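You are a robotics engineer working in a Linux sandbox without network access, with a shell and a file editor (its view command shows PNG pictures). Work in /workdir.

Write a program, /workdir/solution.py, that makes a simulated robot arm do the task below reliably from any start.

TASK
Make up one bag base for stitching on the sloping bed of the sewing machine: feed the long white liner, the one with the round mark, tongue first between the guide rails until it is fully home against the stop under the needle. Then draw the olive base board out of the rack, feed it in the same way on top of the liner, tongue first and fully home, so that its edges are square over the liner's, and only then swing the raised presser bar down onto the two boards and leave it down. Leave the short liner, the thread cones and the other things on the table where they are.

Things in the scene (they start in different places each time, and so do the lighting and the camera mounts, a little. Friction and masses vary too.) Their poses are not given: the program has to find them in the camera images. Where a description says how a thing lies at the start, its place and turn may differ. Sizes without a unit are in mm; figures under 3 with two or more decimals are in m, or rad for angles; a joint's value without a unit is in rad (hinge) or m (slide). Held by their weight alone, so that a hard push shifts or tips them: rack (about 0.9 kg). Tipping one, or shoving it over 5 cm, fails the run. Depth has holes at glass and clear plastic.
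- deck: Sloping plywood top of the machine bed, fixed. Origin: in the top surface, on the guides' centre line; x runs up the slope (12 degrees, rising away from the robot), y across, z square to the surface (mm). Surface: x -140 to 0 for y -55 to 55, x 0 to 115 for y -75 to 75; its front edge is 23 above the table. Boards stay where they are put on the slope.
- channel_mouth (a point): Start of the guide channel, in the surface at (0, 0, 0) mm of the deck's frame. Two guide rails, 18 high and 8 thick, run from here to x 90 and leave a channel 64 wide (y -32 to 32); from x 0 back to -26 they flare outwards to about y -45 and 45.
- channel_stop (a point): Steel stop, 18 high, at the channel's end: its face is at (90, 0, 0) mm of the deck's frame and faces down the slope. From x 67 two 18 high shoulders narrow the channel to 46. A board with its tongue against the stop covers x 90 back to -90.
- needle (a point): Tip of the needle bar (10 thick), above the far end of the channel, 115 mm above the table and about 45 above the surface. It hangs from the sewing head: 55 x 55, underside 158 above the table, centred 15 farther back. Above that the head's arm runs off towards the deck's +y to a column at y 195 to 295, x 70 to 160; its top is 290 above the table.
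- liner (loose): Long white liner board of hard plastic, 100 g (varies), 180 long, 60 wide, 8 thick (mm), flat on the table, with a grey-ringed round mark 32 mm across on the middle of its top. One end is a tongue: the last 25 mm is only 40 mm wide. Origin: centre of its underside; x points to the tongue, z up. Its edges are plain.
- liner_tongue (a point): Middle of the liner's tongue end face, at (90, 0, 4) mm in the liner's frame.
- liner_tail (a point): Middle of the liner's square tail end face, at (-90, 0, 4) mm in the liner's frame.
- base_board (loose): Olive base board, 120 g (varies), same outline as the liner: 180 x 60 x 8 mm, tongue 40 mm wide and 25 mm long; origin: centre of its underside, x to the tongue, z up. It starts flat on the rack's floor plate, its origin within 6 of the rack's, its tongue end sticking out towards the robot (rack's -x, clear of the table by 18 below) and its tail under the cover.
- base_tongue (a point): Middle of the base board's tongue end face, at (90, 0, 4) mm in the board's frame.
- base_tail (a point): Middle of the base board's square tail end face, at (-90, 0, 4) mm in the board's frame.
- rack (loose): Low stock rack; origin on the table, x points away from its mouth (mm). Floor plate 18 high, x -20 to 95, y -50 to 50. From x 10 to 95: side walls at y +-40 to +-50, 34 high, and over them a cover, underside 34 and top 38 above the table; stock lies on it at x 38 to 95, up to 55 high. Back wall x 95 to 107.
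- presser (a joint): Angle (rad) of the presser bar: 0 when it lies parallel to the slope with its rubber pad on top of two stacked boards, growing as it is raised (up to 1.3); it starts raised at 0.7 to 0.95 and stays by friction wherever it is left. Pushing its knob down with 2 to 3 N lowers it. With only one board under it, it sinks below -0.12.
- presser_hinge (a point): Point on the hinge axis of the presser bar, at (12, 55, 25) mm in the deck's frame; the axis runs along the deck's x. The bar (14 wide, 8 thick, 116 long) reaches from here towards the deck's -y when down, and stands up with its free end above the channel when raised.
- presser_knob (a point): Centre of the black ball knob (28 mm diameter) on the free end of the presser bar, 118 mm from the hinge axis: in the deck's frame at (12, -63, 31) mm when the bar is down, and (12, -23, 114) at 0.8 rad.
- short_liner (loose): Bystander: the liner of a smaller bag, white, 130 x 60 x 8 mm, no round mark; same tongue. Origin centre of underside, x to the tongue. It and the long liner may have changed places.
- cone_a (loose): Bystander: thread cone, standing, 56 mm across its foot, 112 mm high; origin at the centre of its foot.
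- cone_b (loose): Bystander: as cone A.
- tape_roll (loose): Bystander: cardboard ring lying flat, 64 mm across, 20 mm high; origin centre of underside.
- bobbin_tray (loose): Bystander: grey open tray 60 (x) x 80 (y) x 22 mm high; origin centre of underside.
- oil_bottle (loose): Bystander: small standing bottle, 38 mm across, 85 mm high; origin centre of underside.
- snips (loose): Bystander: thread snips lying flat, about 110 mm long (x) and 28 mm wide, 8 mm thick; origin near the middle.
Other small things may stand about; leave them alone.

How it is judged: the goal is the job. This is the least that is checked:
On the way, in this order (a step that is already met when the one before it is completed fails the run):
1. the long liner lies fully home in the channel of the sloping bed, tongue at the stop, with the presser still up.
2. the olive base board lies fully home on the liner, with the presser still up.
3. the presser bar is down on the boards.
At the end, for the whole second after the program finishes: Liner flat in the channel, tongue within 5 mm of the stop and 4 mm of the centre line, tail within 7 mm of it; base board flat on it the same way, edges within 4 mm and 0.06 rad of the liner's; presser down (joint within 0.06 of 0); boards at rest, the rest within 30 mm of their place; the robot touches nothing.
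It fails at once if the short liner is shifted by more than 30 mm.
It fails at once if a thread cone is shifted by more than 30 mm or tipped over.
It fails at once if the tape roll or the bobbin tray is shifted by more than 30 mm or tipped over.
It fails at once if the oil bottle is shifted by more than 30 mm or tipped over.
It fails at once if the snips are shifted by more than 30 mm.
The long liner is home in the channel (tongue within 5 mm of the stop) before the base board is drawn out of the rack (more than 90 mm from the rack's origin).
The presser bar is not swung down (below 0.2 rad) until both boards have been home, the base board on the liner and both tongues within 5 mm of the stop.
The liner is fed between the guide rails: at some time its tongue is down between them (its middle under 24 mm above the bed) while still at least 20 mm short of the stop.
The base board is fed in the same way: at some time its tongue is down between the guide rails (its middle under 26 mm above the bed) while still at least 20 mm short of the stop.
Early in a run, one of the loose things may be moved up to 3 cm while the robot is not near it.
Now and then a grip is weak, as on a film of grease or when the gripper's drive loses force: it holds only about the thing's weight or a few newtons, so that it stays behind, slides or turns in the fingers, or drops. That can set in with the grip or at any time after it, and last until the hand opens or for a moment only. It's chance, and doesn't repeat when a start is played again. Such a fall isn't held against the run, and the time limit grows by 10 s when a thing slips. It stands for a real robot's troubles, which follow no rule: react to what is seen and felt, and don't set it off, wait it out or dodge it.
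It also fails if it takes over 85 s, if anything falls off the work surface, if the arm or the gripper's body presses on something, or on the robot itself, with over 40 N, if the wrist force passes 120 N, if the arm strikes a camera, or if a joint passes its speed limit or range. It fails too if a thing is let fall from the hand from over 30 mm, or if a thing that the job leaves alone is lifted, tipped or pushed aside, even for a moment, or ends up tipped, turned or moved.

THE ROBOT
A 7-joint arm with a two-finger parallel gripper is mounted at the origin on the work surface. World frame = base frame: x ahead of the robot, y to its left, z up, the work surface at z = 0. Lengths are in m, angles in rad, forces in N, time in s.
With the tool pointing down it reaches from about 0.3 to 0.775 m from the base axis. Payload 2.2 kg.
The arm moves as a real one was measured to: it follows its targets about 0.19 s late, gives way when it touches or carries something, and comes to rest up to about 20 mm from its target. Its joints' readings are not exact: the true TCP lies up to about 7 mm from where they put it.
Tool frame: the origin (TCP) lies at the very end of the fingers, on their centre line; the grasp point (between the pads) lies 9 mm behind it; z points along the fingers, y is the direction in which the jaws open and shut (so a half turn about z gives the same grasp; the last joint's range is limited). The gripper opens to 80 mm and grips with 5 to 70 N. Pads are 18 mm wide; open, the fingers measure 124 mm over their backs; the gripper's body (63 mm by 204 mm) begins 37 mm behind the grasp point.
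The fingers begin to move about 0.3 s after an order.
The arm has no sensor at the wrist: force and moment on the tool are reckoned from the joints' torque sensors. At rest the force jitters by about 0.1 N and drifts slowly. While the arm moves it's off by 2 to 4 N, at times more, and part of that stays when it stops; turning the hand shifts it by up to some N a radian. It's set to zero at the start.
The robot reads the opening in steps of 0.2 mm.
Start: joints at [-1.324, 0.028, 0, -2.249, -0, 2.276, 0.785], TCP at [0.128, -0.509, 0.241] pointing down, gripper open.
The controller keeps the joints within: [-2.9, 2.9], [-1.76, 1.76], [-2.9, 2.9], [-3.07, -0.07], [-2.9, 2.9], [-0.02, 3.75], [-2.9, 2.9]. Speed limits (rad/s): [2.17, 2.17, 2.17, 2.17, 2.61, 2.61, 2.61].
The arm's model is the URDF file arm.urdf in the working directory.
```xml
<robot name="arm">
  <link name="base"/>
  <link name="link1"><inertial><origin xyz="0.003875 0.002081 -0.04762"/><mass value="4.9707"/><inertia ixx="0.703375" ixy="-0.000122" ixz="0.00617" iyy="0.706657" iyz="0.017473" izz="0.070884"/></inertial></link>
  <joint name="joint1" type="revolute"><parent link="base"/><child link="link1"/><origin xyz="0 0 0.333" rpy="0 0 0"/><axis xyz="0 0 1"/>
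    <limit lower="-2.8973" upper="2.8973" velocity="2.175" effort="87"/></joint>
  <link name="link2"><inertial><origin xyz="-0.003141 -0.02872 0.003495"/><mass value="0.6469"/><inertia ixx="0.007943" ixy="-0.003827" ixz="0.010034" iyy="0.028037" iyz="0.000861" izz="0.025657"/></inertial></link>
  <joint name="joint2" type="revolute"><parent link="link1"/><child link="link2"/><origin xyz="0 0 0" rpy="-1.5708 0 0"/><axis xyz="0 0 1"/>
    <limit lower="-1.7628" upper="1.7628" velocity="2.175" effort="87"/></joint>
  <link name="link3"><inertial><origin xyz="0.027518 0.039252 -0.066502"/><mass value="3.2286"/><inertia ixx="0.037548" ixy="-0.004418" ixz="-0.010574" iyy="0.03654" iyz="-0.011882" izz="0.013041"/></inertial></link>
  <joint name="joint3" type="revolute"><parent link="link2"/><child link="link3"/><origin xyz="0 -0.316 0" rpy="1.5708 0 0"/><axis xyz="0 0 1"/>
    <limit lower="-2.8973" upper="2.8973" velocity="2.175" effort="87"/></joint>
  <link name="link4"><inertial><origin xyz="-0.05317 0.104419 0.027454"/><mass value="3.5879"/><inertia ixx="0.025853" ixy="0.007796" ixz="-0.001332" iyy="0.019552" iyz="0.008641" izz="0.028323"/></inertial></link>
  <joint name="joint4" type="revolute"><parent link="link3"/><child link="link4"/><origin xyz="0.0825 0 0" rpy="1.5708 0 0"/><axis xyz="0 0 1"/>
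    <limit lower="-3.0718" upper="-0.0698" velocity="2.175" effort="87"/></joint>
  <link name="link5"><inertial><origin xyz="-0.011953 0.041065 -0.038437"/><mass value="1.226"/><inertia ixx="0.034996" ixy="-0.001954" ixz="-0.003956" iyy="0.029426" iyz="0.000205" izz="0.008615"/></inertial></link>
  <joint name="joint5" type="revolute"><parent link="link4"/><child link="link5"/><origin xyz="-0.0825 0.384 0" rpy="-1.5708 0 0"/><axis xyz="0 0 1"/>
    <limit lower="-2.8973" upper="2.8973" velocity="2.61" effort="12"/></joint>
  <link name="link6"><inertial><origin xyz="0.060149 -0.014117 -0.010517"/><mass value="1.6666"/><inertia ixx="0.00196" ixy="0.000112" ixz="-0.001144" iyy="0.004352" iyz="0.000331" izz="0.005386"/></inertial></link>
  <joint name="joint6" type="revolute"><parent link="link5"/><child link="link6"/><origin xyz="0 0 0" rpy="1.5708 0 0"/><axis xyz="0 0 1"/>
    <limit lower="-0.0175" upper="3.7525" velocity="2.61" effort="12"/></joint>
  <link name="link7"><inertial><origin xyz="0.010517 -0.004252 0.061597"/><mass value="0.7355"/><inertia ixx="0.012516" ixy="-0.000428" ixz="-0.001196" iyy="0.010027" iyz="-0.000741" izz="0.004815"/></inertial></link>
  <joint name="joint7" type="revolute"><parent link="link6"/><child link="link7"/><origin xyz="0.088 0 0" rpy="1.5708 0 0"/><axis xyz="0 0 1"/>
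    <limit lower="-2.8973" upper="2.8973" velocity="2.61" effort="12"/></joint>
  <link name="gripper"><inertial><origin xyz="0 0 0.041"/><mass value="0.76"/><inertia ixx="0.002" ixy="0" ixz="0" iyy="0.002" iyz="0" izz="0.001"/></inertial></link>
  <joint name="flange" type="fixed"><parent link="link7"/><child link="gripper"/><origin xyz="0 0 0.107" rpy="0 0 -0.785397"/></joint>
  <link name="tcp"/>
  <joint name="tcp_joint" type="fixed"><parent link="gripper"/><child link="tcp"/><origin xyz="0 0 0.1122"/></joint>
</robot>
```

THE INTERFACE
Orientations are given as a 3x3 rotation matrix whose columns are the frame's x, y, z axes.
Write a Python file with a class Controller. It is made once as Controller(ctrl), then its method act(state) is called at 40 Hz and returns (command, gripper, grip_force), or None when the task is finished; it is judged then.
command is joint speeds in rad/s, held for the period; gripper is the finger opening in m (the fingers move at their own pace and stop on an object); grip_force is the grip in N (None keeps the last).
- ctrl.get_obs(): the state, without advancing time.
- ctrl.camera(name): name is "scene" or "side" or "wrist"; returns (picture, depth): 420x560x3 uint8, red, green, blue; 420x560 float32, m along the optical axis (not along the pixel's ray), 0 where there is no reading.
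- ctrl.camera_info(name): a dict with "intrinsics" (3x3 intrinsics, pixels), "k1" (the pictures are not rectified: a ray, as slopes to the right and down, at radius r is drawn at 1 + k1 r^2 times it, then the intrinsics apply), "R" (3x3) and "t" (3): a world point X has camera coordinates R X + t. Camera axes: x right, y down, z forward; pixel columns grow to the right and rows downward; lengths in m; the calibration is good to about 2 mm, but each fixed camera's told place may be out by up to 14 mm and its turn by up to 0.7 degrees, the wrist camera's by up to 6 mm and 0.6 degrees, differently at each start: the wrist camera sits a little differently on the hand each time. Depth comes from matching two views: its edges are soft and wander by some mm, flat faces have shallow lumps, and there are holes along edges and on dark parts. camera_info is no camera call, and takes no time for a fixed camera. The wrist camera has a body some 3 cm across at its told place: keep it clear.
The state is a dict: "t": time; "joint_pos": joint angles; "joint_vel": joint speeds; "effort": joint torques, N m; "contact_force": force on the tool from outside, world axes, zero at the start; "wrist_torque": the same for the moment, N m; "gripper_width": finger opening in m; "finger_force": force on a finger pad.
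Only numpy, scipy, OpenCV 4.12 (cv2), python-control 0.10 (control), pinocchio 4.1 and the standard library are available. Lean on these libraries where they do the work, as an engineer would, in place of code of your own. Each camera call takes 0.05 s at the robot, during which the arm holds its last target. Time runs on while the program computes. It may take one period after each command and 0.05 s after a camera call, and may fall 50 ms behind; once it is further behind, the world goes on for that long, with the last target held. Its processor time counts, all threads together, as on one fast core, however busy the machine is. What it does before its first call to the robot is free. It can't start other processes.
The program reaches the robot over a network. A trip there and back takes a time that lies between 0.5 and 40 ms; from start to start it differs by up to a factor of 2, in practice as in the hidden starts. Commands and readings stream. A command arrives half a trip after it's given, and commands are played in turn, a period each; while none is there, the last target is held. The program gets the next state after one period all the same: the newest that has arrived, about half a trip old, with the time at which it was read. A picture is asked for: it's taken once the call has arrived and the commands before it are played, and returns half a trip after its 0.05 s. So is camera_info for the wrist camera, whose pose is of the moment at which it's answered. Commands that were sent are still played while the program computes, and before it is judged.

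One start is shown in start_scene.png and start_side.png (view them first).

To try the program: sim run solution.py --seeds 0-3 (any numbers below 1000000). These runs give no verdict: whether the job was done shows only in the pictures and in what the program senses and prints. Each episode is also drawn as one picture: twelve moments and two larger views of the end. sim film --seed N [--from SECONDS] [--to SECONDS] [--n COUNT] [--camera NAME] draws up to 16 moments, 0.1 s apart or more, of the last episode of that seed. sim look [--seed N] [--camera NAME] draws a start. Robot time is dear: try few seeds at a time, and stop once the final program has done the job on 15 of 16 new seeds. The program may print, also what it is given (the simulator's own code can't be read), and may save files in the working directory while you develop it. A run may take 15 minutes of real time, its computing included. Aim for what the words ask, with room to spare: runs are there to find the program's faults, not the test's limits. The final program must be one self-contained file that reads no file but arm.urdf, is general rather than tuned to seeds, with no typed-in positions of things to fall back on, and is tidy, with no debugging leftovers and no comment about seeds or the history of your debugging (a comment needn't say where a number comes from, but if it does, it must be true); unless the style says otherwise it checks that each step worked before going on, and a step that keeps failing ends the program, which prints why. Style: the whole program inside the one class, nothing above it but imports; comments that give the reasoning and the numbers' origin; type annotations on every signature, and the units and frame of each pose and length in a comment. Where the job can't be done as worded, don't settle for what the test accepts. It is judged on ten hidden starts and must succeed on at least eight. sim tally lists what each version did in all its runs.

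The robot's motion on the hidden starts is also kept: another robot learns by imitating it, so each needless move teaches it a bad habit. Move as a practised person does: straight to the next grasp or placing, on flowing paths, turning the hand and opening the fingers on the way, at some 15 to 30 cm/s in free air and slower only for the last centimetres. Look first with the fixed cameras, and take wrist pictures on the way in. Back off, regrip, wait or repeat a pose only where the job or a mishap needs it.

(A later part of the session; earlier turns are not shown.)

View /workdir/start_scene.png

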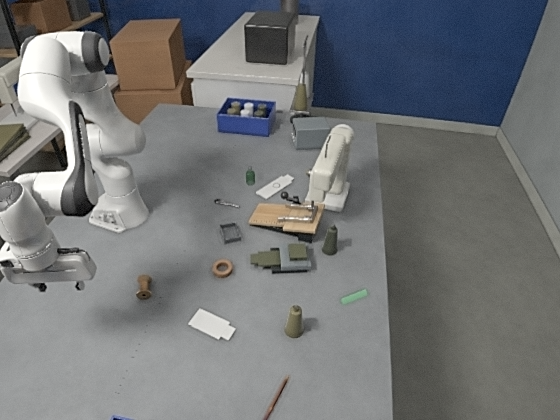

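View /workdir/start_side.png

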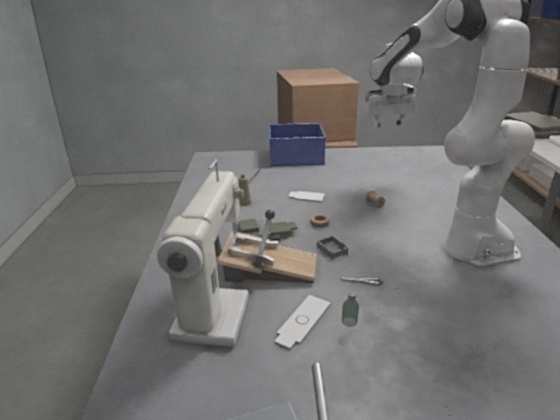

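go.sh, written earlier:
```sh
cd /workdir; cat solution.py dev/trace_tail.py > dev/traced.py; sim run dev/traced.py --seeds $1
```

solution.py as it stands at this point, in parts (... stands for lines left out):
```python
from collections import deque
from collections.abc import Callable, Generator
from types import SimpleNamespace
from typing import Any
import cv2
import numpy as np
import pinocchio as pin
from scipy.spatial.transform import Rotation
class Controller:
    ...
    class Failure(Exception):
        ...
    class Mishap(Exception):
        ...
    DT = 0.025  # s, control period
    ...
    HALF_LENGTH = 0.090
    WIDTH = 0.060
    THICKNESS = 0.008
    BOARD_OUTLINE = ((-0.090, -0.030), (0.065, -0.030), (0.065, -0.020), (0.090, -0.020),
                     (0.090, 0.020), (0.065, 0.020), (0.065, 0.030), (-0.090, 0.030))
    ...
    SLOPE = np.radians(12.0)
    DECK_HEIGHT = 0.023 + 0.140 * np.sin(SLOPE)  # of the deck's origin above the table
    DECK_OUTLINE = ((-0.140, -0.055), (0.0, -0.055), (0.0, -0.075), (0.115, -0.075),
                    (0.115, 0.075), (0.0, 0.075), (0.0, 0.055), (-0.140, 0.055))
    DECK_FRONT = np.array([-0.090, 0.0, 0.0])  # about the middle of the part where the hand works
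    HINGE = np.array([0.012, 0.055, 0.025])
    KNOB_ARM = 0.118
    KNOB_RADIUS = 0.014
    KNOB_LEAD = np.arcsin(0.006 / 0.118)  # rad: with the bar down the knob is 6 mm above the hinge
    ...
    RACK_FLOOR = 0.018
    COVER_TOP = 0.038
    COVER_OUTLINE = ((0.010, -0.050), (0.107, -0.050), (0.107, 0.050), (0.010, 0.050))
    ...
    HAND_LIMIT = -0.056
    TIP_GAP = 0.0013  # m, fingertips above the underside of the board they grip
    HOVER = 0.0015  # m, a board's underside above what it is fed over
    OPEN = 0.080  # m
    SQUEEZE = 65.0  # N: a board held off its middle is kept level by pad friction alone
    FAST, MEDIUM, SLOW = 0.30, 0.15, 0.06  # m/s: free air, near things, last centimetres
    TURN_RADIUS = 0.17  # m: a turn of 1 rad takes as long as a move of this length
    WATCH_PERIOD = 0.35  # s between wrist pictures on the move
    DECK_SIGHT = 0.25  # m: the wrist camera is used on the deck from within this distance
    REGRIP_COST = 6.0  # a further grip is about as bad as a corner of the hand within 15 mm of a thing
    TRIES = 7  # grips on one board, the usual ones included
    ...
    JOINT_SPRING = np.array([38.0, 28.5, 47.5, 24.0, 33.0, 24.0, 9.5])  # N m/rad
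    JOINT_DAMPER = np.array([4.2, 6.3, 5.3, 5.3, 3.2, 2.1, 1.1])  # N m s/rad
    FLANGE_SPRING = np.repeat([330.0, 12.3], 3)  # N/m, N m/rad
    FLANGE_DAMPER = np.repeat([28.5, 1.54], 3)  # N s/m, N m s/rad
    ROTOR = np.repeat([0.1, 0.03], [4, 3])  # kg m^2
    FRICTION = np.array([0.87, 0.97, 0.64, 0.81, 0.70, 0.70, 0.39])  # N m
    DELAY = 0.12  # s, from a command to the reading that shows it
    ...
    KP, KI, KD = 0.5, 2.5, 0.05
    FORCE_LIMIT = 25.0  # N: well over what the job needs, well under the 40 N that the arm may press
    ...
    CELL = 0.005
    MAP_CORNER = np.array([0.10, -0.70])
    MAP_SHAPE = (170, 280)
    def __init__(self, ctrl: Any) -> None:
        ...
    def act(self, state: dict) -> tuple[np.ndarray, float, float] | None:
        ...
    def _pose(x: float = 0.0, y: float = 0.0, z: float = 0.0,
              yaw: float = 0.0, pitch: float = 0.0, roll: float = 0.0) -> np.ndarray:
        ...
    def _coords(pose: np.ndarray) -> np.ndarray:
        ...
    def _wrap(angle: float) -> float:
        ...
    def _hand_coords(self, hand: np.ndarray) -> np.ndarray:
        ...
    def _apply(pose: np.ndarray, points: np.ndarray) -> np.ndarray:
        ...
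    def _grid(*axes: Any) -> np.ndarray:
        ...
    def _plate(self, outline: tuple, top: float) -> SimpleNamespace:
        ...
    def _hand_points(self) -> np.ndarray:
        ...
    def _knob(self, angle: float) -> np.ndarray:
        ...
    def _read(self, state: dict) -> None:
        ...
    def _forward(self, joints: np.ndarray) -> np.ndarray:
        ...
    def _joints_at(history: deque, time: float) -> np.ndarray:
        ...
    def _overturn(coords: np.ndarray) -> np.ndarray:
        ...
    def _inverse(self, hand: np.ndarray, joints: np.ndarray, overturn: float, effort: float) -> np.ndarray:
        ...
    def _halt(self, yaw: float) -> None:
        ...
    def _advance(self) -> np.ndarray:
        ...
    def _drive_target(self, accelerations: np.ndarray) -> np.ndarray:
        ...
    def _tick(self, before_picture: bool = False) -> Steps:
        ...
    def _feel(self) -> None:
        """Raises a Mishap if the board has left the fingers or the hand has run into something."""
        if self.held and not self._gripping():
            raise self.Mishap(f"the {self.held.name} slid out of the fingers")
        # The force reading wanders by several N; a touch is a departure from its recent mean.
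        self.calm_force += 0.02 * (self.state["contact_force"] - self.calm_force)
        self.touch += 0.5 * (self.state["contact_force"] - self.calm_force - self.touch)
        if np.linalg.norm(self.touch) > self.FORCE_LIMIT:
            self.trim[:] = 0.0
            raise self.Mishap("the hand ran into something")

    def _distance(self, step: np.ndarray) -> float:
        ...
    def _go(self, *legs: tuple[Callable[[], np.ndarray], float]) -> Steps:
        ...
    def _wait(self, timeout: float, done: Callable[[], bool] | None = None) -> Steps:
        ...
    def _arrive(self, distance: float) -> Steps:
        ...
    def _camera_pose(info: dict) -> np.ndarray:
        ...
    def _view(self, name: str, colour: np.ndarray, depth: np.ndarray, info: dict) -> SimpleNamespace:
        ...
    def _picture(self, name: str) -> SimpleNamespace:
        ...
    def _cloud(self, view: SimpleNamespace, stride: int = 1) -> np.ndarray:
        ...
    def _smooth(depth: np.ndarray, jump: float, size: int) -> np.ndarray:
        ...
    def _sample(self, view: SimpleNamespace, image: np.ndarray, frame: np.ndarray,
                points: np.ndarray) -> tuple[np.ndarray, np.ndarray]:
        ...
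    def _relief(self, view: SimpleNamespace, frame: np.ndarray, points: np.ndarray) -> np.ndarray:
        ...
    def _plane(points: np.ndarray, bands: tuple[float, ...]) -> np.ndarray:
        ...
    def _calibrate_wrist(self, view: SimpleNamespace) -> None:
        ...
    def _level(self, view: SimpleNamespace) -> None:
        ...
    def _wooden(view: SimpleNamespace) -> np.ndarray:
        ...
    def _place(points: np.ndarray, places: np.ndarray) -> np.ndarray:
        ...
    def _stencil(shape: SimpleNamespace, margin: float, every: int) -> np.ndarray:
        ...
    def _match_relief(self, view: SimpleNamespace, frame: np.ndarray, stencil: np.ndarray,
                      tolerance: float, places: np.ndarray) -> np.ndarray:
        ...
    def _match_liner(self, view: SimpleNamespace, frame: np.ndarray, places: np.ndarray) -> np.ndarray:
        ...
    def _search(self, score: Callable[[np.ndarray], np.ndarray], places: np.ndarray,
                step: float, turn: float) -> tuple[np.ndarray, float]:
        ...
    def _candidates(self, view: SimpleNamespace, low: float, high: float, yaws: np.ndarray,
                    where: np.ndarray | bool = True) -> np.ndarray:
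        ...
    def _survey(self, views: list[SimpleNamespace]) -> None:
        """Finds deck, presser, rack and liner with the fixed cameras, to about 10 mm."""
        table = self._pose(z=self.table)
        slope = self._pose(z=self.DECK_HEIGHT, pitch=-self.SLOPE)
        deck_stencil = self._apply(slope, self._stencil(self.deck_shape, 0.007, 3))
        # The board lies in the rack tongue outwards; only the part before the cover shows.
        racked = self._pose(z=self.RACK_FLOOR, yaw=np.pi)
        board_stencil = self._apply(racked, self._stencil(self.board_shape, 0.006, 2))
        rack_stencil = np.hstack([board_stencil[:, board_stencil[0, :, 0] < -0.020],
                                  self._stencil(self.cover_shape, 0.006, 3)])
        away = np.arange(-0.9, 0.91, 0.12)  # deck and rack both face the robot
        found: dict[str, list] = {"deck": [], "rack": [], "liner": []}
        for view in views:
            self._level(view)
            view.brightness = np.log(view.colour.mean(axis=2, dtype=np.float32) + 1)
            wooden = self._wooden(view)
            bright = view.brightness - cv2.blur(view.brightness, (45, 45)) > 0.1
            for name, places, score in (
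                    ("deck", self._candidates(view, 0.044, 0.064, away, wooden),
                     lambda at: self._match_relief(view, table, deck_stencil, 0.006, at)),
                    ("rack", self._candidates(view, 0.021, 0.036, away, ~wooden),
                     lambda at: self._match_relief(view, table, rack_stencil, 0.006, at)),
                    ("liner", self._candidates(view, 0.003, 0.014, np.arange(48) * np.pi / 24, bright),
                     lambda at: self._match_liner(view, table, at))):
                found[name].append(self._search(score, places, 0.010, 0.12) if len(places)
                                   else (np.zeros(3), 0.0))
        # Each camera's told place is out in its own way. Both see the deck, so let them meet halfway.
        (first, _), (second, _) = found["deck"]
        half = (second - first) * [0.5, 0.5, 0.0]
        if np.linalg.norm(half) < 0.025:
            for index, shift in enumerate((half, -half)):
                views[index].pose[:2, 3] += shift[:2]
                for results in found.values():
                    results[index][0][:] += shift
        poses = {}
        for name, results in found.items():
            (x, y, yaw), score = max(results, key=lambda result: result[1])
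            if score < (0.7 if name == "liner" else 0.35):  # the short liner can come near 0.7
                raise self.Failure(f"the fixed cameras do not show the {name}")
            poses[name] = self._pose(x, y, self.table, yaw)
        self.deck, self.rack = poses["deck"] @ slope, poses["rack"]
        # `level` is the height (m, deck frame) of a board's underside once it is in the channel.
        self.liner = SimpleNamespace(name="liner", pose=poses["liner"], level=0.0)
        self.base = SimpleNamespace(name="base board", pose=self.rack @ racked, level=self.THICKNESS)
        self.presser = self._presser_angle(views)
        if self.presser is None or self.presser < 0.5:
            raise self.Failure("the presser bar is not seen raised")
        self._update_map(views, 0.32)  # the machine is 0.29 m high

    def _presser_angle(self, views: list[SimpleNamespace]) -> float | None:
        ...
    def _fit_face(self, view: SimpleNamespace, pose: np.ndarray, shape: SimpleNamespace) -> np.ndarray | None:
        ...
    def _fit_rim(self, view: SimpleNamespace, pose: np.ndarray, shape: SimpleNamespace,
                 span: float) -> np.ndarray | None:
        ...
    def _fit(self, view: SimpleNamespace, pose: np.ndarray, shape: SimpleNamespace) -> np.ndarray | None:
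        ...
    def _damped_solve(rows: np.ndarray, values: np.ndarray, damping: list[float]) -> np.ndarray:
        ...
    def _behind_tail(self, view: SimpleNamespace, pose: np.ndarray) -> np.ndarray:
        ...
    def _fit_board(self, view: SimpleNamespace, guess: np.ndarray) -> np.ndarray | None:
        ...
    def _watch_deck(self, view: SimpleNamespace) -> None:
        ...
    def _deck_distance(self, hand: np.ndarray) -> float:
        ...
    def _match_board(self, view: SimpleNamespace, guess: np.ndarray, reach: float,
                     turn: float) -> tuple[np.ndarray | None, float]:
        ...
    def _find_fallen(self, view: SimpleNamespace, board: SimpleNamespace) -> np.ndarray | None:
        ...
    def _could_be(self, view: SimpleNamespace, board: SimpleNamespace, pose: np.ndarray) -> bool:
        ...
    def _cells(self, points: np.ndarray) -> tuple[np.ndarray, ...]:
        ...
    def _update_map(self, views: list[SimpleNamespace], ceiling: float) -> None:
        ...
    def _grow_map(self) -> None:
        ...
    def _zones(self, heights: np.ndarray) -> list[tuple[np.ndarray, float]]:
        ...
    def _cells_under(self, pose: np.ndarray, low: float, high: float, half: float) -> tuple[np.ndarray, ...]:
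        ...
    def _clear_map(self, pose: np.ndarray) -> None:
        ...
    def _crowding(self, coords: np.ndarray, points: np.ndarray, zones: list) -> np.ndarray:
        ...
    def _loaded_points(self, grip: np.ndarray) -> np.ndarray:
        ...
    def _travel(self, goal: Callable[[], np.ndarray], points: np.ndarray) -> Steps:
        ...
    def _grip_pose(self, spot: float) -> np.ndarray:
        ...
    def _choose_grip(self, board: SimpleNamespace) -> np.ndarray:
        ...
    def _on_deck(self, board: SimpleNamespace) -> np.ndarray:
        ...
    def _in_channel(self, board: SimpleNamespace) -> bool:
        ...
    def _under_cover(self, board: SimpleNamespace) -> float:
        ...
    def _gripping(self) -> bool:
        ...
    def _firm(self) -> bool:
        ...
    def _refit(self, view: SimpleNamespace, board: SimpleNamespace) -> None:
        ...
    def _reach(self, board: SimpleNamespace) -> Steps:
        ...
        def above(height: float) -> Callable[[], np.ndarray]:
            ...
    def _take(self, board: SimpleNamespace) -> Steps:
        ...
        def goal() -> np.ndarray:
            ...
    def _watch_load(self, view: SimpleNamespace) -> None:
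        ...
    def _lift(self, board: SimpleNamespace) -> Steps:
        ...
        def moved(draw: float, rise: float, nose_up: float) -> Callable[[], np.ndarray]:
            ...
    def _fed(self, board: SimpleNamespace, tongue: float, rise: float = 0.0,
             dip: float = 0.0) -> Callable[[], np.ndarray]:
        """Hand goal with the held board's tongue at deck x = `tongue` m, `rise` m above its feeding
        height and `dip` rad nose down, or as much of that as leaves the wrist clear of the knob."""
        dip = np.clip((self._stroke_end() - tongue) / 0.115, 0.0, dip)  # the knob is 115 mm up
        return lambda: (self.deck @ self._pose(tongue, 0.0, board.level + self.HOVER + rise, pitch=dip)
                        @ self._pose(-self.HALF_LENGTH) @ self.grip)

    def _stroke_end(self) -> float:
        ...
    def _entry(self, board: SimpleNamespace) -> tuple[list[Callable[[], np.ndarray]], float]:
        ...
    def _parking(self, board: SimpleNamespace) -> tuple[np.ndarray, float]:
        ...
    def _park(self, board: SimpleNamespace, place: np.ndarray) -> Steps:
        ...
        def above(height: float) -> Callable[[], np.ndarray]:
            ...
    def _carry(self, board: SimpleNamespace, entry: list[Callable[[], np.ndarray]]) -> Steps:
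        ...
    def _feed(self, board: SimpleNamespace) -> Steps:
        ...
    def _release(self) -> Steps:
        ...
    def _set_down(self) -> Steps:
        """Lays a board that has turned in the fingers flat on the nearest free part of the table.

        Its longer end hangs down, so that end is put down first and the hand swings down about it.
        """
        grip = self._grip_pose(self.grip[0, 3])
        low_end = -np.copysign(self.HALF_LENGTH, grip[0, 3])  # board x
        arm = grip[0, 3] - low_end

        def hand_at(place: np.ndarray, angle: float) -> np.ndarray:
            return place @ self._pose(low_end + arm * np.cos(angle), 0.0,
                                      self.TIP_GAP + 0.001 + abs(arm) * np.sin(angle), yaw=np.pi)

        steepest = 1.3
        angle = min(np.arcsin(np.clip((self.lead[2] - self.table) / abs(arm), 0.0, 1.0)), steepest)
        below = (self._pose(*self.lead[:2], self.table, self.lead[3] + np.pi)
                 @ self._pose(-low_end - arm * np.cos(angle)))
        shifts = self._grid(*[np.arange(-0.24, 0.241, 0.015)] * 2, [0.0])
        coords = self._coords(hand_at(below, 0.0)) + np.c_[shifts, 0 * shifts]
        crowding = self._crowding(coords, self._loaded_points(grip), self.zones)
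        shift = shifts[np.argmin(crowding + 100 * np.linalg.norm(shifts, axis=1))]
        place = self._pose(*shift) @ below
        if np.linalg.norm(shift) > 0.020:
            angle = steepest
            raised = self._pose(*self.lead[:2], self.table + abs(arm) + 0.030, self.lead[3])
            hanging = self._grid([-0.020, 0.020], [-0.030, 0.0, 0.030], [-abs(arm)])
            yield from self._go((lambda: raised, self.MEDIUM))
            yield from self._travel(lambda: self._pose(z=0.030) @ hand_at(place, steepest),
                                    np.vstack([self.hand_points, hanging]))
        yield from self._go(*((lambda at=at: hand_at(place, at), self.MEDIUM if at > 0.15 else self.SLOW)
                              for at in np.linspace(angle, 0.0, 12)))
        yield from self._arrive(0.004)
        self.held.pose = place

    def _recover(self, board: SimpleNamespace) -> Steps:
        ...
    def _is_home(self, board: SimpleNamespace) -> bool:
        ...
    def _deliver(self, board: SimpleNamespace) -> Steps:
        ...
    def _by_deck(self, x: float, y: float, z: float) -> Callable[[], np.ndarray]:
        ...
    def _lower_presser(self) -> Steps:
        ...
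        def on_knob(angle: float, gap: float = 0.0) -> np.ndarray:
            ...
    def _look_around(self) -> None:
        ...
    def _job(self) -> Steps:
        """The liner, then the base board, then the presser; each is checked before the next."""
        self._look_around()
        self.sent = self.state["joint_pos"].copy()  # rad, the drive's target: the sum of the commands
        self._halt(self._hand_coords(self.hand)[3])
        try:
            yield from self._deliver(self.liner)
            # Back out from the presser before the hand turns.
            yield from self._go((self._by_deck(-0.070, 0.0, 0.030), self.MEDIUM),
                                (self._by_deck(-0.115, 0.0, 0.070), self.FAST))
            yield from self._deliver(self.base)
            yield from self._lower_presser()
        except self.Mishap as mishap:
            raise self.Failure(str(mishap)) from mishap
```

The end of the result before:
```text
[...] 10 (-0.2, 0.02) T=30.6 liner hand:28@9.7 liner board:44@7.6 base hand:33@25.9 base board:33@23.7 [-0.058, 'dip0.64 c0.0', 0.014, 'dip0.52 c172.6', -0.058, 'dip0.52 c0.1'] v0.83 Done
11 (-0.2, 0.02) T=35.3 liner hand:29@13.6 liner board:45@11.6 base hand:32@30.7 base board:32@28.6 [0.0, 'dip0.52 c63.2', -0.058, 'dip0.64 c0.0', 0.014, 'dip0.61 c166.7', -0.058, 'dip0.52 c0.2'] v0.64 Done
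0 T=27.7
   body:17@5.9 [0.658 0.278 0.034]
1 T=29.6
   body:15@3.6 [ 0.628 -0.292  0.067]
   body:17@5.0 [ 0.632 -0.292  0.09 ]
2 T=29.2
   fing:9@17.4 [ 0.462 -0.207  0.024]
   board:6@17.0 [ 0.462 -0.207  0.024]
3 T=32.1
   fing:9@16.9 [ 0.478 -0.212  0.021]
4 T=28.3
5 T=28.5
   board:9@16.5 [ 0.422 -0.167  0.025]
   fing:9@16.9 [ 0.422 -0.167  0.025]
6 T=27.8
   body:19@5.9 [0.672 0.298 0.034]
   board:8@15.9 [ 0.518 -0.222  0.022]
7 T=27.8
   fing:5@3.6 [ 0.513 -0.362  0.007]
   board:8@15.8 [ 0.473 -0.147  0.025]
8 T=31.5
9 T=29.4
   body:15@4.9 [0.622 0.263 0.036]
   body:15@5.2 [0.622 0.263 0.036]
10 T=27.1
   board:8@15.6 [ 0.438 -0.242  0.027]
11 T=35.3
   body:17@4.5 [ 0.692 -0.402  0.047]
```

```bash
cd /workdir && rm -f data/old/* && mv data/run* data/old/ && bash dev/go.sh 3,11 || true; sim tally | tail -2
```

```text
seed 3: ran (52.13 s, 0.91 s of it while the program computed)
  peaks (forces smoothed over 0.04 s; joint_speed as a share of its limit): {'wrist_N': 12.56, 'joint_speed': 0.86}
  printed:
    presser 0.8924386623241829 [-0.4092 -0.6972  0.2748]
    4.2 grip [-57.8   0.6   1.7] want -0.058 w 0.059458
    11.9 liner home [-1.4  1.7 -0.2 -4.6  0.8  0.1] [2.1 1.7]
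    17.0 grip [14.6  0.   1.7] want 0.014 w 0.059458
    22.9 grip [-57.9  -0.1   2.1] want -0.058 w 0.059458
    At 23.6 s the base board slid out of the fingers.
    28.3 grip [-57.9  -0.6   1.9] want -0.058 w 0.059240999999999995
    At 31.0 s the base board turned in the fingers.
    39.0 grip [-57.9  -0.1   1.8] want -0.058 w 0.059458
    44.2 base board not home [-0.2 -1.   7.8  3.   2.6  0.4] [-1.2 -1. ]
    46.4 base board home [-1.6 -0.5  7.5 -4.1  5.6 -0.5] [-0.2 -0.5]
    presser 0.06154946846403901 [ 0.0111 -0.0687  0.0863]
    Done after 50.5 s: both boards are home and the presser is down.
    /workdir/data/run1_6329.pkl
seed 11: ran (43.78 s, 0.82 s of it while the program computed)
  peaks (forces smoothed over 0.04 s; joint_speed as a share of its limit): {'wrist_N': 14.0, 'joint_speed': 0.88}
  printed:
    presser 0.8017447393332645 [-0.2888 -0.7441  0.2495]
    5.0 grip [-0.2 -0.   1.9] want 0.0 w 0.059240999999999995
    10.6 grip [-58.4  -0.2   1.5] want -0.058 w 0.059240999999999995
    18.6 liner home [-0.4 -1.6 -0.3 -2.   2.3  2.4] [-1.4 -1.6]
    23.5 grip [13.6  0.6  1.7] want 0.014 w 0.059240999999999995
    29.9 grip [-57.8  -0.4   1.5] want -0.058 w 0.059240999999999995
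    38.0 base board home [-0.4  0.3  7.7  2.2  3.1 -0.7] [0.1 0.3]
    presser 0.01964520349041529 [ 0.011  -0.0685  0.0861]
    Done after 42.0 s: both boards are home and the presser is down.
    /workdir/data/run0_6330.pkl
seed 3 drawn, picture: /workdir/pics/film_25_3.png
seed 11 drawn, picture: /workdir/pics/film_25_11.png
2 run
version 6, dev/traced.py: 2 runs, on seeds 3,11; peak wrist force 14 N, highest fall 7 mm, largest shift of a thing to be left alone 0 mm
The program as it stands hasn't run.
```

```bash
cd /workdir/dev && python3 show.py 1 22 47; cd ..; sim film --seed 3 --from 22.5 --to 40 --n 16 --camera scene
```

View /workdir/m1.png

View /workdir/m0.png

View /workdir/pics/film_25_3.png

```text
22.0    board (array([ 0.6, -0.5,  0.8,  0. , -8.4, -6.2]), 'hand in board', array([-33.7,   1.6,   6.8,   1.2,   7.6,   7.2]))
23.3    load [ -57.2    0.     2.7 3141.6   26.7    0. ]
25.9    board (array([-1.4, -0.3,  0. , 43.3,  0.2, -0.9]), 'hand in board', array([ -3.2,   6. , 180.9, -25.3,  22.2,   7.4]))
25.9    board None
26.9    board (array([2. , 2.6, 0.4, 2.7, 1.7, 4.2]), 'hand in board', array([-53.9,  -2.6,  95.5,  -2.7,  -2. ,  -3.3]))
27.4    board (array([-1.8,  1.1,  0.1,  2.8,  1.6,  2.6]), 'hand in board', array([-55.2,  -1.1,  28.9,  -1.4,  -3. ,  -3.4]))
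28.8    load [ -57.5    0.     2.1 3141.6    7.6    0. ]
29.2    load [ -57.5    0.     2.  3141.6    8.     0. ]
29.7    load [ -57.5    0.     2.  3141.6    8.6    0. ]
30.1    load [ -57.6    0.     2.  3141.6    8.2   -0. ]
30.6    load [ -57.5    0.     2.  3141.6    8.5    0. ]
31.0    load [ -57.5    0.     2.  3141.6    8.5    0. ]
36.5    board (array([-0.7,  2.5, -0. ,  9.4,  0.2,  0.3]), 'hand in board', array([ -8.7,   0.1, 181.2,  -3.5,  18. ,   5.8]))
36.5    board (array([ -0.7,  -1.9,   0.1, -72.6,  -0.5,  -5.1]), 'hand in board', array([-110.1, -206. ,  181.1,  108.6,   18.7,    6.5]))
37.5    board (array([1.3, 3.2, 0.3, 0.6, 2.4, 3.9]), 'hand in board', array([-53.1,  -2.2,  93.6,  -0.7,  -3.1,  -3.2]))
38.0    board (array([-1.7,  1.1, -1.1,  3.2,  2.3,  4.4]), 'hand in board', array([-54.3,  -0.1,  28.3,  -1.6,  -3.7,  -4.7]))
39.4    load [ -57.6    0.     1.3 3141.6    9.3    0. ]
39.9    load [ -57.5    0.     1.2 3141.6    9.5    0. ]
40.3    load [ -57.5    0.     1.3 3141.6    8.     0. ]
40.8    load [ -57.6    0.     1.3 3141.6   10.     0. ]
42.6 deck  [  2.3  -3.3  -0.3   1.8   2.3 -12.9] hand [-89.  -0.  67.]
43.0 deck  [ 1.3 -1.6  0.5  0.6 -4.1 -6.1] hand [-79.  -1.  40.]
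44.2 deck  [-1.  -0.1 -0.3 -0.3  2.4  0.4] hand [-52.  -1.  12.]
44.2    board (array([-0.2, -1. , -0.2,  3. ,  2.6,  0.4]), 'hand in board', array([-51.2,   0.6,   4. ,  -3. , -22.2,  -4.6]))
44.5    board (array([ 0.3,  0.2,  0.1,  2.2, -0.4,  1.6]), 'hand in board', array([-49.2,  -0.3,   4.8,  -4.7, -18.2,  -4.9]))
45.5 deck  [-0.1 -0.1 -0.1 -0.6  0.6 -0.3] hand [-59.  -1.  10.]
46.4 deck  [ 0.  0. -0.  0. -0. -0.] hand [-56.  -0.  10.]
46.4    board (array([-1.6, -0.5, -0.5, -4.1,  5.6, -0.5]), 'hand in board', array([-54.2,   0.1,   2.3,   1.4,  -7.2,   1.4]))
picture: /workdir/pics/part_11_3.png
```

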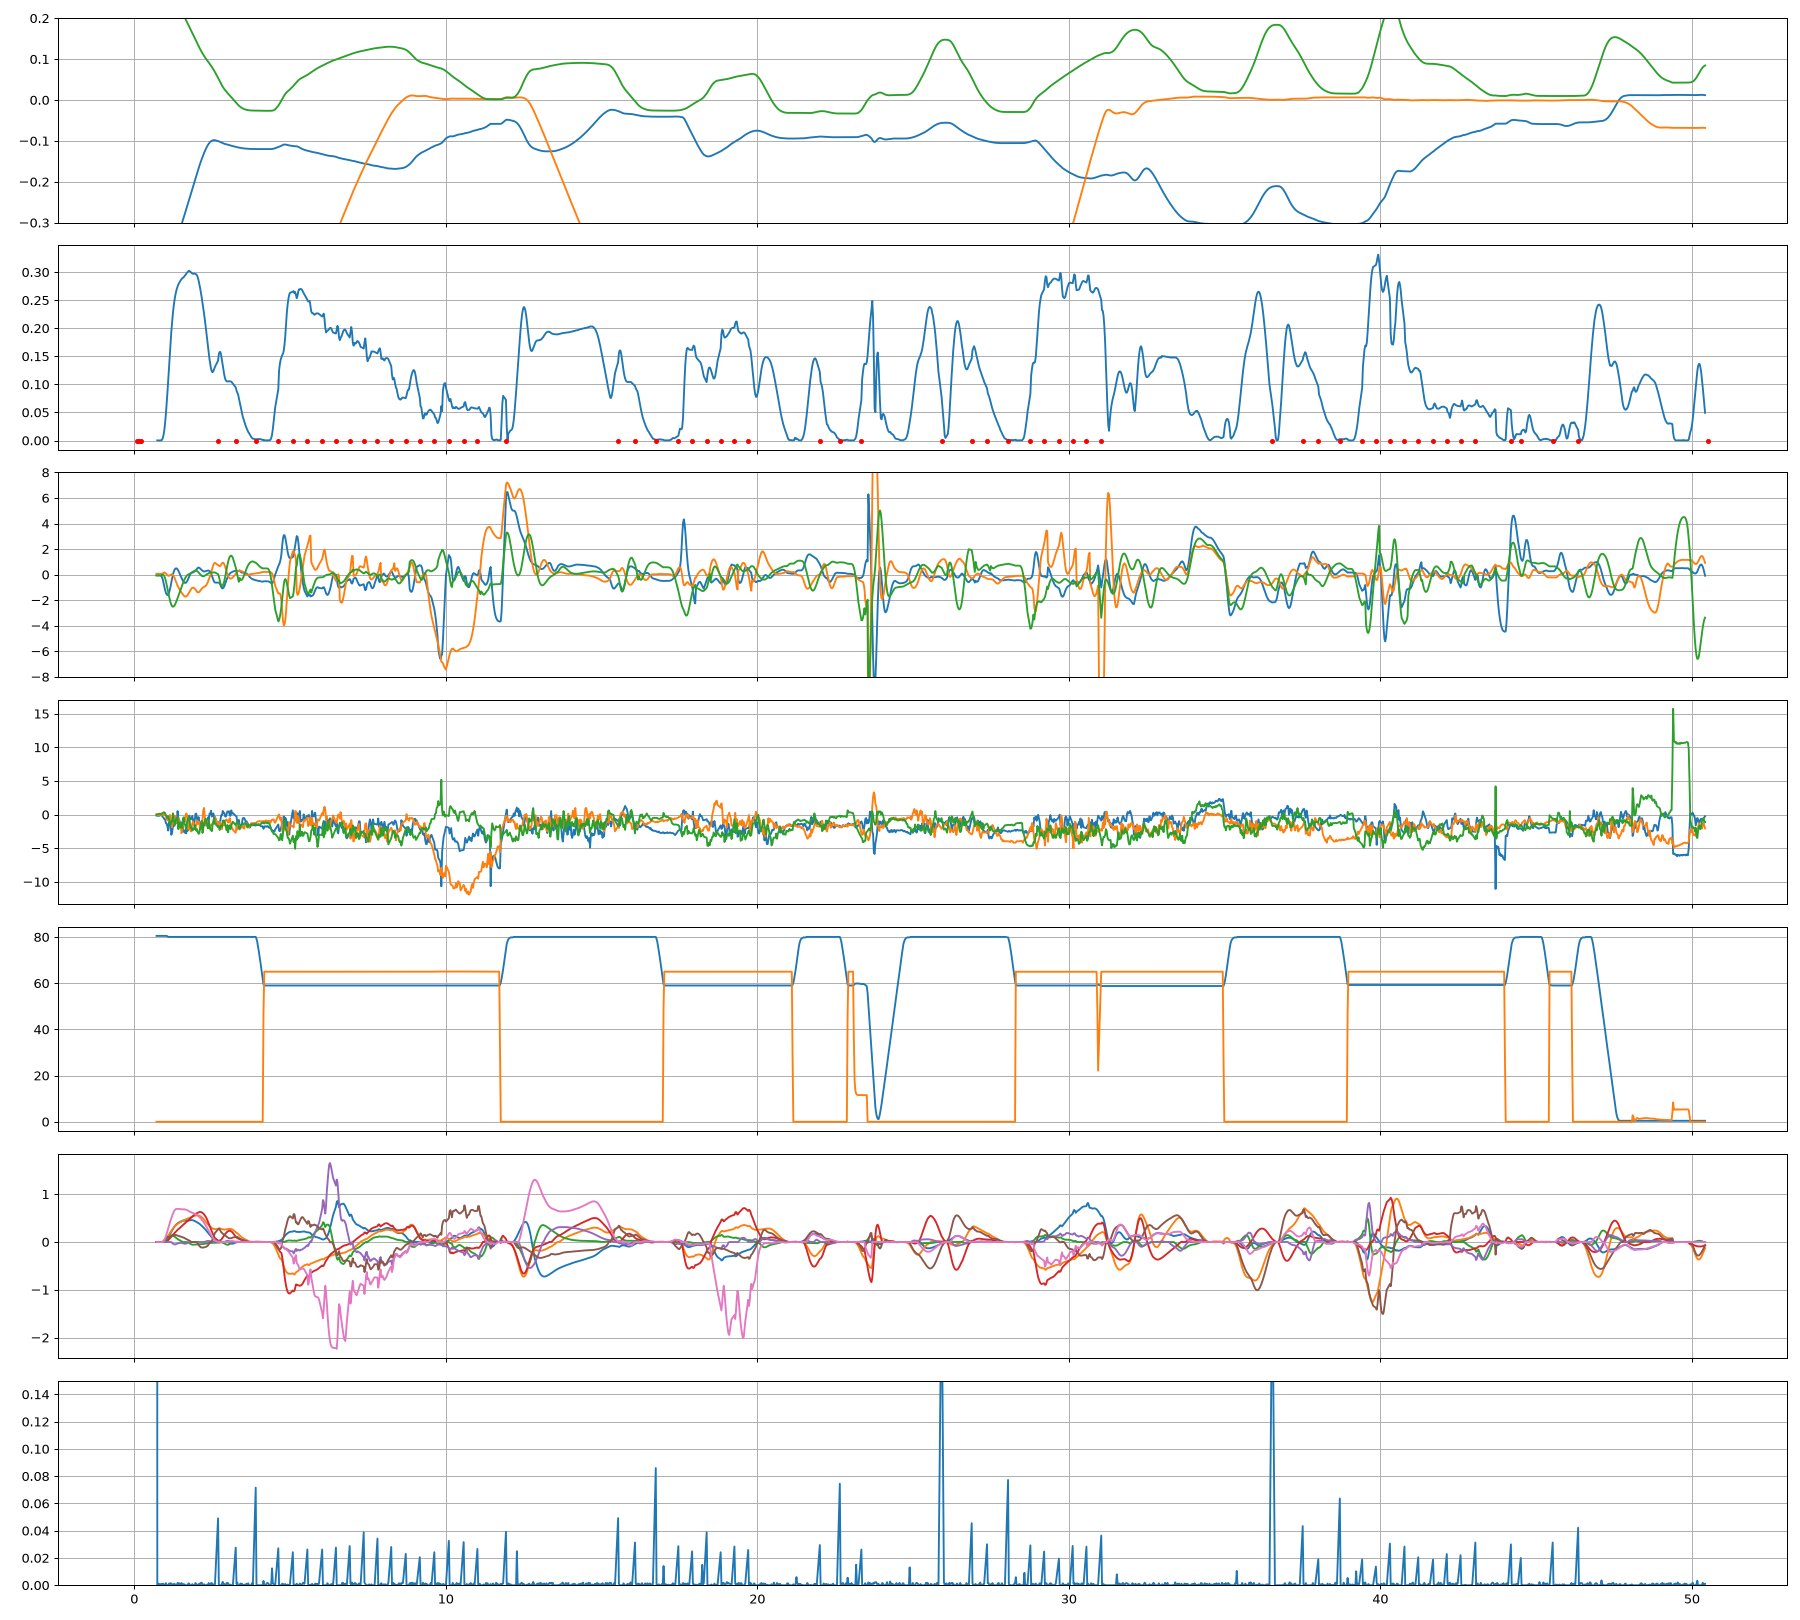

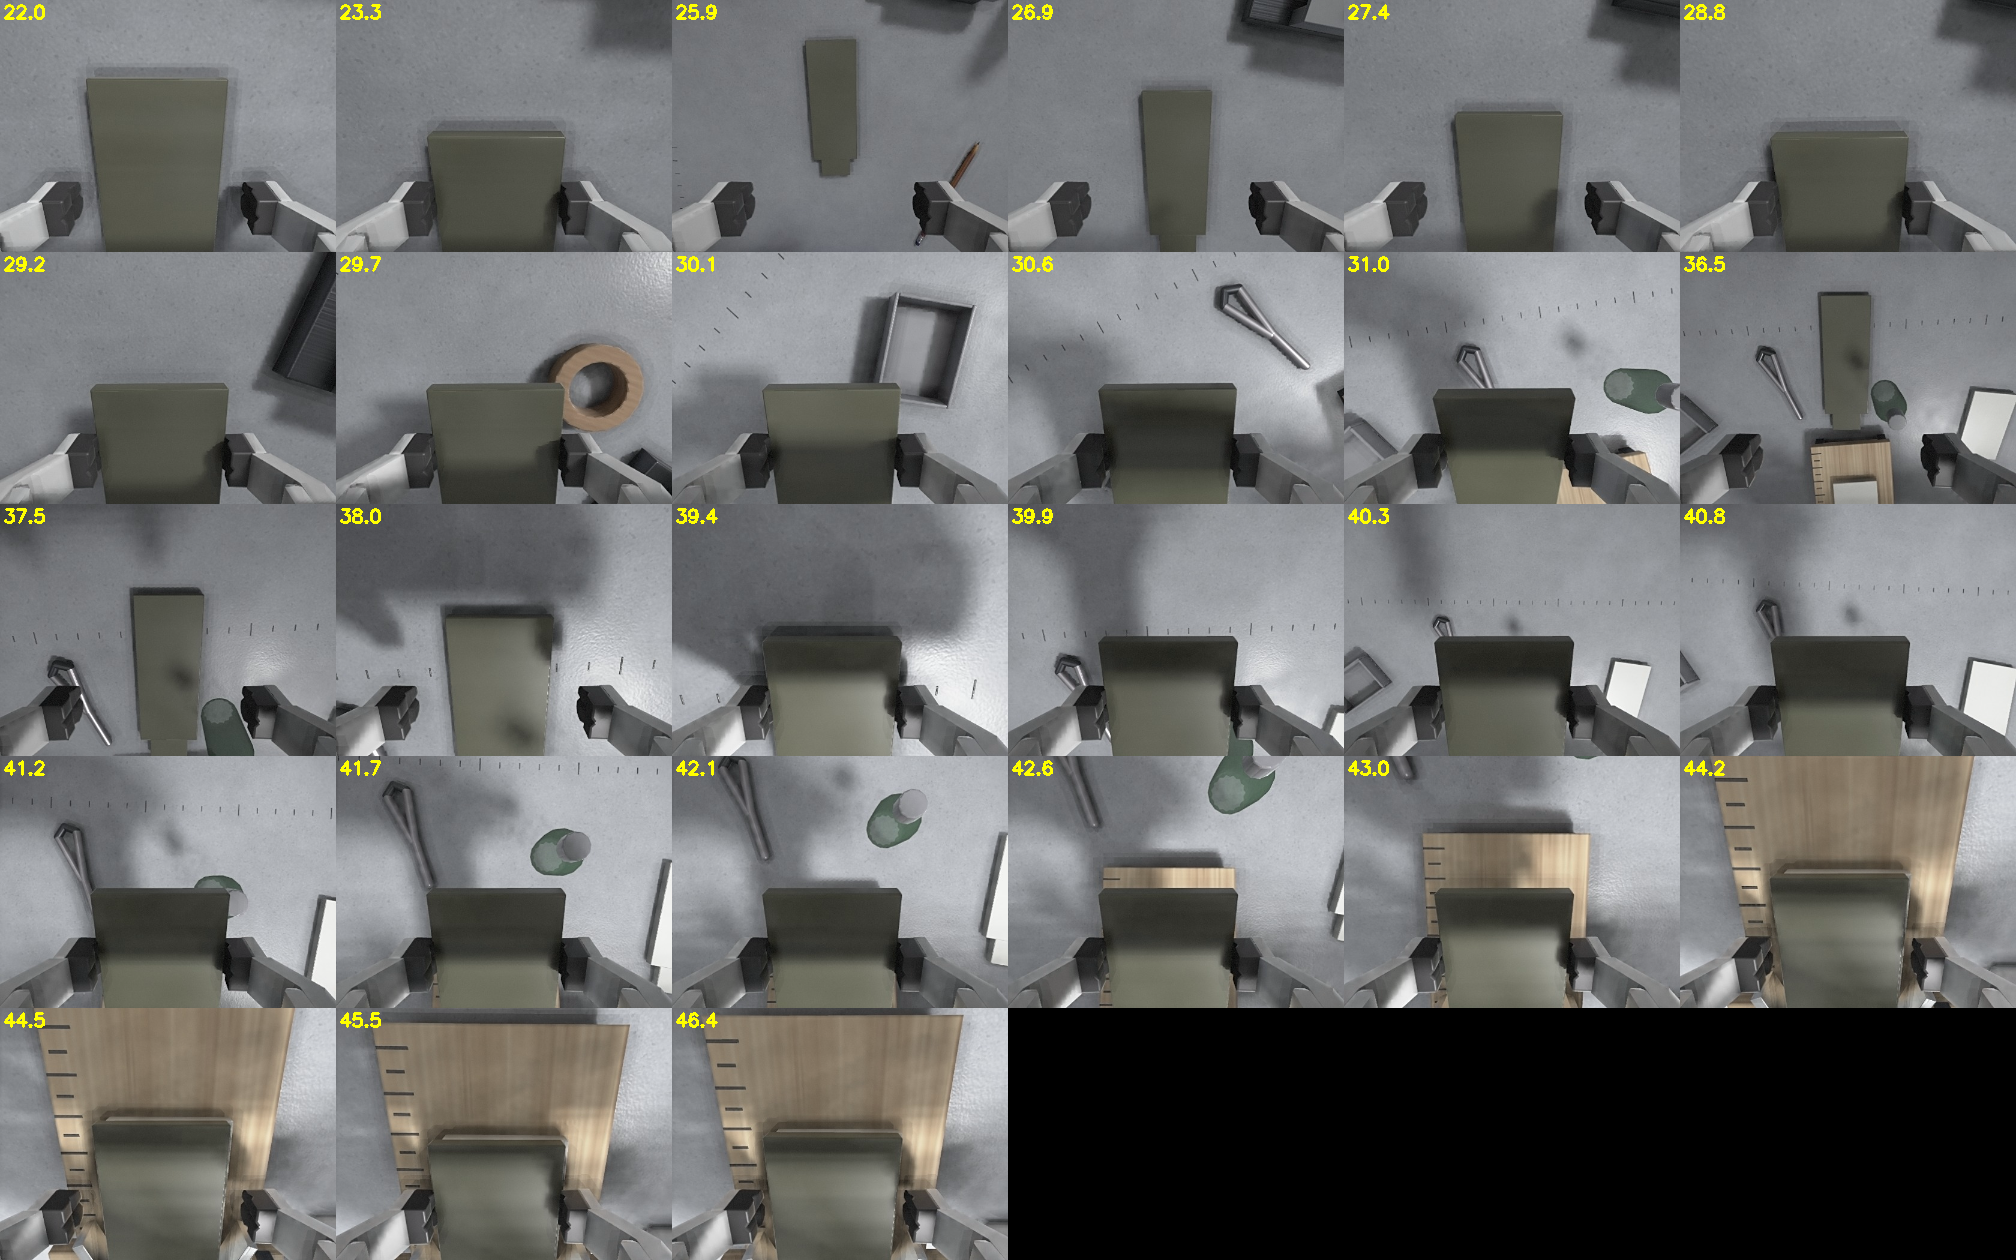

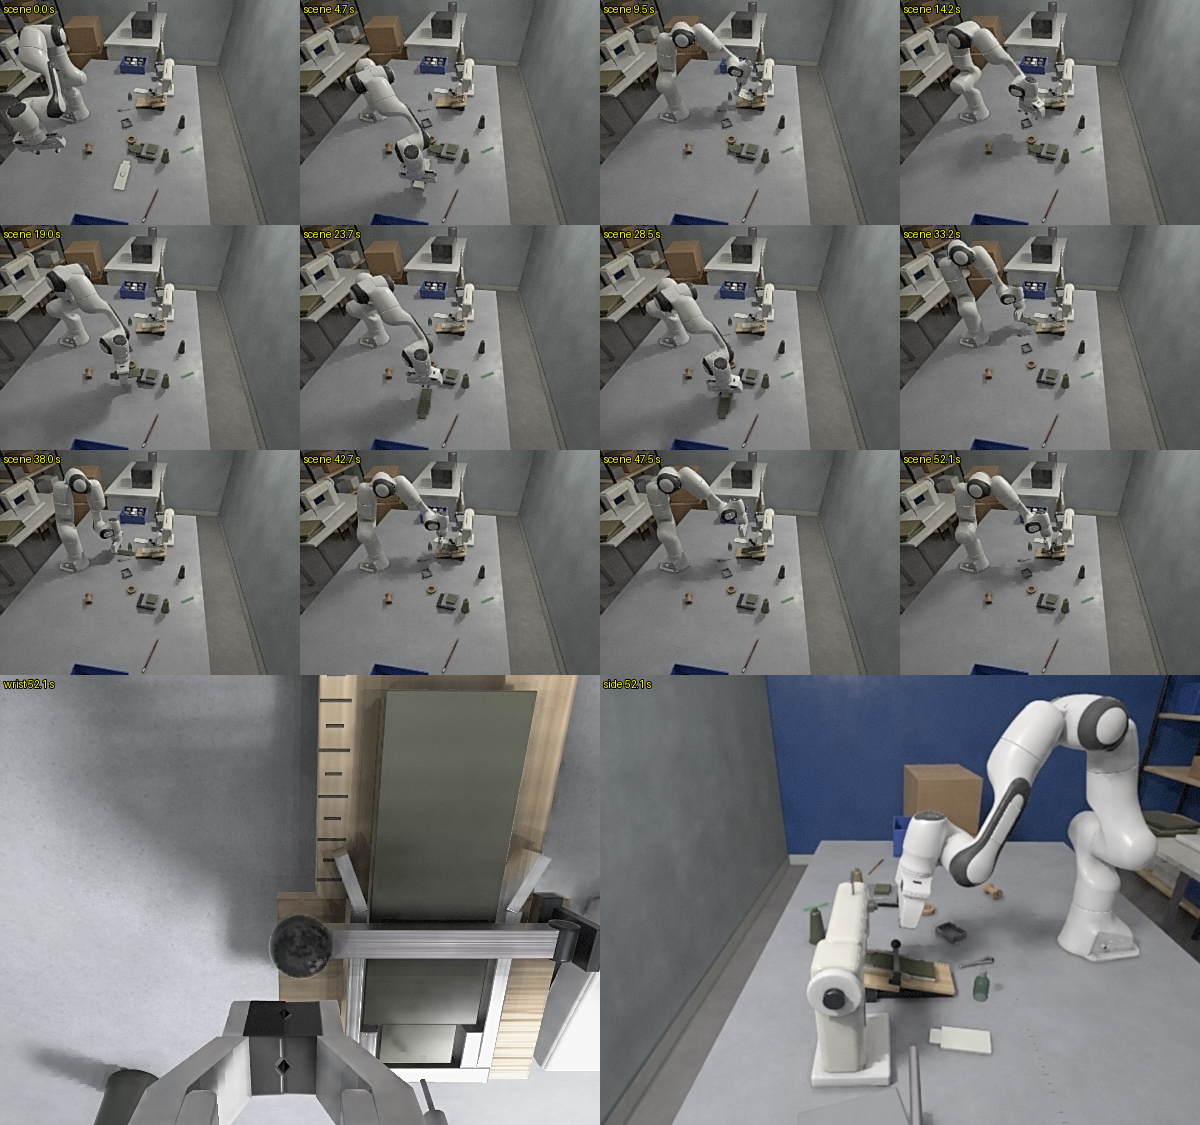

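```bash
cd /workdir && python3 - <<'E'
import pickle,glob,numpy as np
for f in sorted(glob.glob('data/old/run*')+glob.glob('data/run*')):
    L=pickle.load(open(f,'rb'))['L']
    print(f,[(round(l['t'],2),round(float(l['finger_force'])),round(l['gripper_width']*1e3,1)) for l in L if l['held'] and l['finger_force']<55][:14])
E
python3 - <<'E'
s=open('/workdir/solution.py').read()
def rep(a,b):
    global s
    assert s.count(a)==1,(s.count(a),a)
    s=s.replace(a,b)
rep('''        """Raises a Mishap if the board has left the fingers or the hand has run into something."""
''','''        """Raises a Mishap if the grip has failed or the hand has run into something."""
''')
rep('''        # The force reading wanders''','''        # A board carried by its tail swings down as soon as the pads ease, so stop before it trails.
        if self.watch == self._watch_load and self.grip[0, 3] < -0.030 and not self._firm():
            raise self.Mishap(f"the grip on the {self.held.name} gave way")
        # The force reading wanders''')
rep('''        shifts = self._grid(*[np.arange(-0.24, 0.241, 0.015)] * 2, [0.0])
''','''        reach = 0.24 if angle > 0.15 else 0.0  # m; a board that has hardly left the table goes straight back
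        shifts = self._grid(*[np.arange(-reach, reach + 0.001, 0.015)] * 2, [0.0])
''')
rep('''        shift = shifts[np.argmin(crowding + 100 * np.linalg.norm(shifts, axis=1))]
        place = self._pose(*shift) @ below
        if np.linalg.norm(shift) > 0.020:
''','''        distances = np.linalg.norm(shifts, axis=1)
        far = distances > 0.025  # it has to be carried there hanging, and may drop on the way
        best = np.argmin(crowding + 30 * distances + 4 * far)
        place = self._pose(*shifts[best]) @ below
        if far[best]:
''')
rep('''        # `level` is the height (m, deck frame) of a board's underside once it is in the channel.
        self.liner = SimpleNamespace(name="liner", pose=poses["liner"], level=0.0)
        self.base = SimpleNamespace(name="base board", pose=self.rack @ racked, level=self.THICKNESS)
''','''        # `line` and `level` are the y and z (m, deck frame) along which a board's origin is fed.
        self.liner = SimpleNamespace(name="liner", pose=poses["liner"], line=0.0, level=0.0)
        self.base = SimpleNamespace(name="base board", pose=self.rack @ racked, line=0.0, level=self.THICKNESS)
''')
rep('''self._pose(tongue, 0.0, board.level + self.HOVER + rise, pitch=dip)''','''self._pose(tongue, board.line, board.level + self.HOVER + rise, pitch=dip)''')
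rep('''            # Back out from the presser''','''            # The rails leave 2 mm either way. Follow the liner, but not so far as to rub on them.
            self.base.line = np.clip(self.liner.sideways.mean(), -0.001, 0.001)
            # Back out from the presser''')
open('/workdir/solution.py','w').write(s)
E
awk 'length>110{print FILENAME": "FNR": "length}' solution.py; cd dev; rm ../data/surv*; OMP_NUM_THREADS=1 python3 mock.py 3
```

```text
data/old/run0_18817.pkl [(22.69, 47, 59.5)]
data/old/run1_18816.pkl [(6.12, 46, 59.5), (16.47, 49, 59.5)]
data/old/run2_18815.pkl [(6.62, 45, 59.5), (16.44, 50, 59.5)]
data/old/run3_18819.pkl [(4.28, 45, 59.5), (17.27, 49, 59.2), (17.29, 21, 59.7), (17.32, 10, 59.9), (17.34, 7, 59.9), (17.37, 7, 59.9), (17.39, 6, 59.9), (17.42, 6, 59.9), (17.44, 6, 59.9), (17.47, 6, 59.9), (17.49, 6, 59.9), (17.52, 6, 59.9), (17.54, 6, 59.9), (17.57, 6, 59.9)]
data/old/run4_25780.pkl [(6.03, 37, 59.5), (6.05, 15, 59.7), (6.08, 8, 59.9), (6.1, 6, 59.9), (6.12, 6, 59.9), (6.15, 5, 59.9), (6.17, 5, 59.9), (6.2, 5, 59.9), (30.81, 46, 59.5)]
data/run0_6330.pkl []
data/run1_6329.pkl [(4.15, 47, 59.5), (16.99, 49, 59.5), (22.9, 46, 59.5), (23.1, 37, 59.2), (23.12, 18, 59.7), (23.15, 13, 59.9), (23.18, 12, 59.9), (23.2, 12, 59.9), (23.23, 12, 59.9), (23.25, 12, 59.9), (23.34, 12, 59.7), (23.37, 12, 59.7), (23.39, 12, 59.7), (23.42, 12, 59.7)]
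solution.py: 585: 111
Done after 32.2 s: both boards are home and the presser is down.
```

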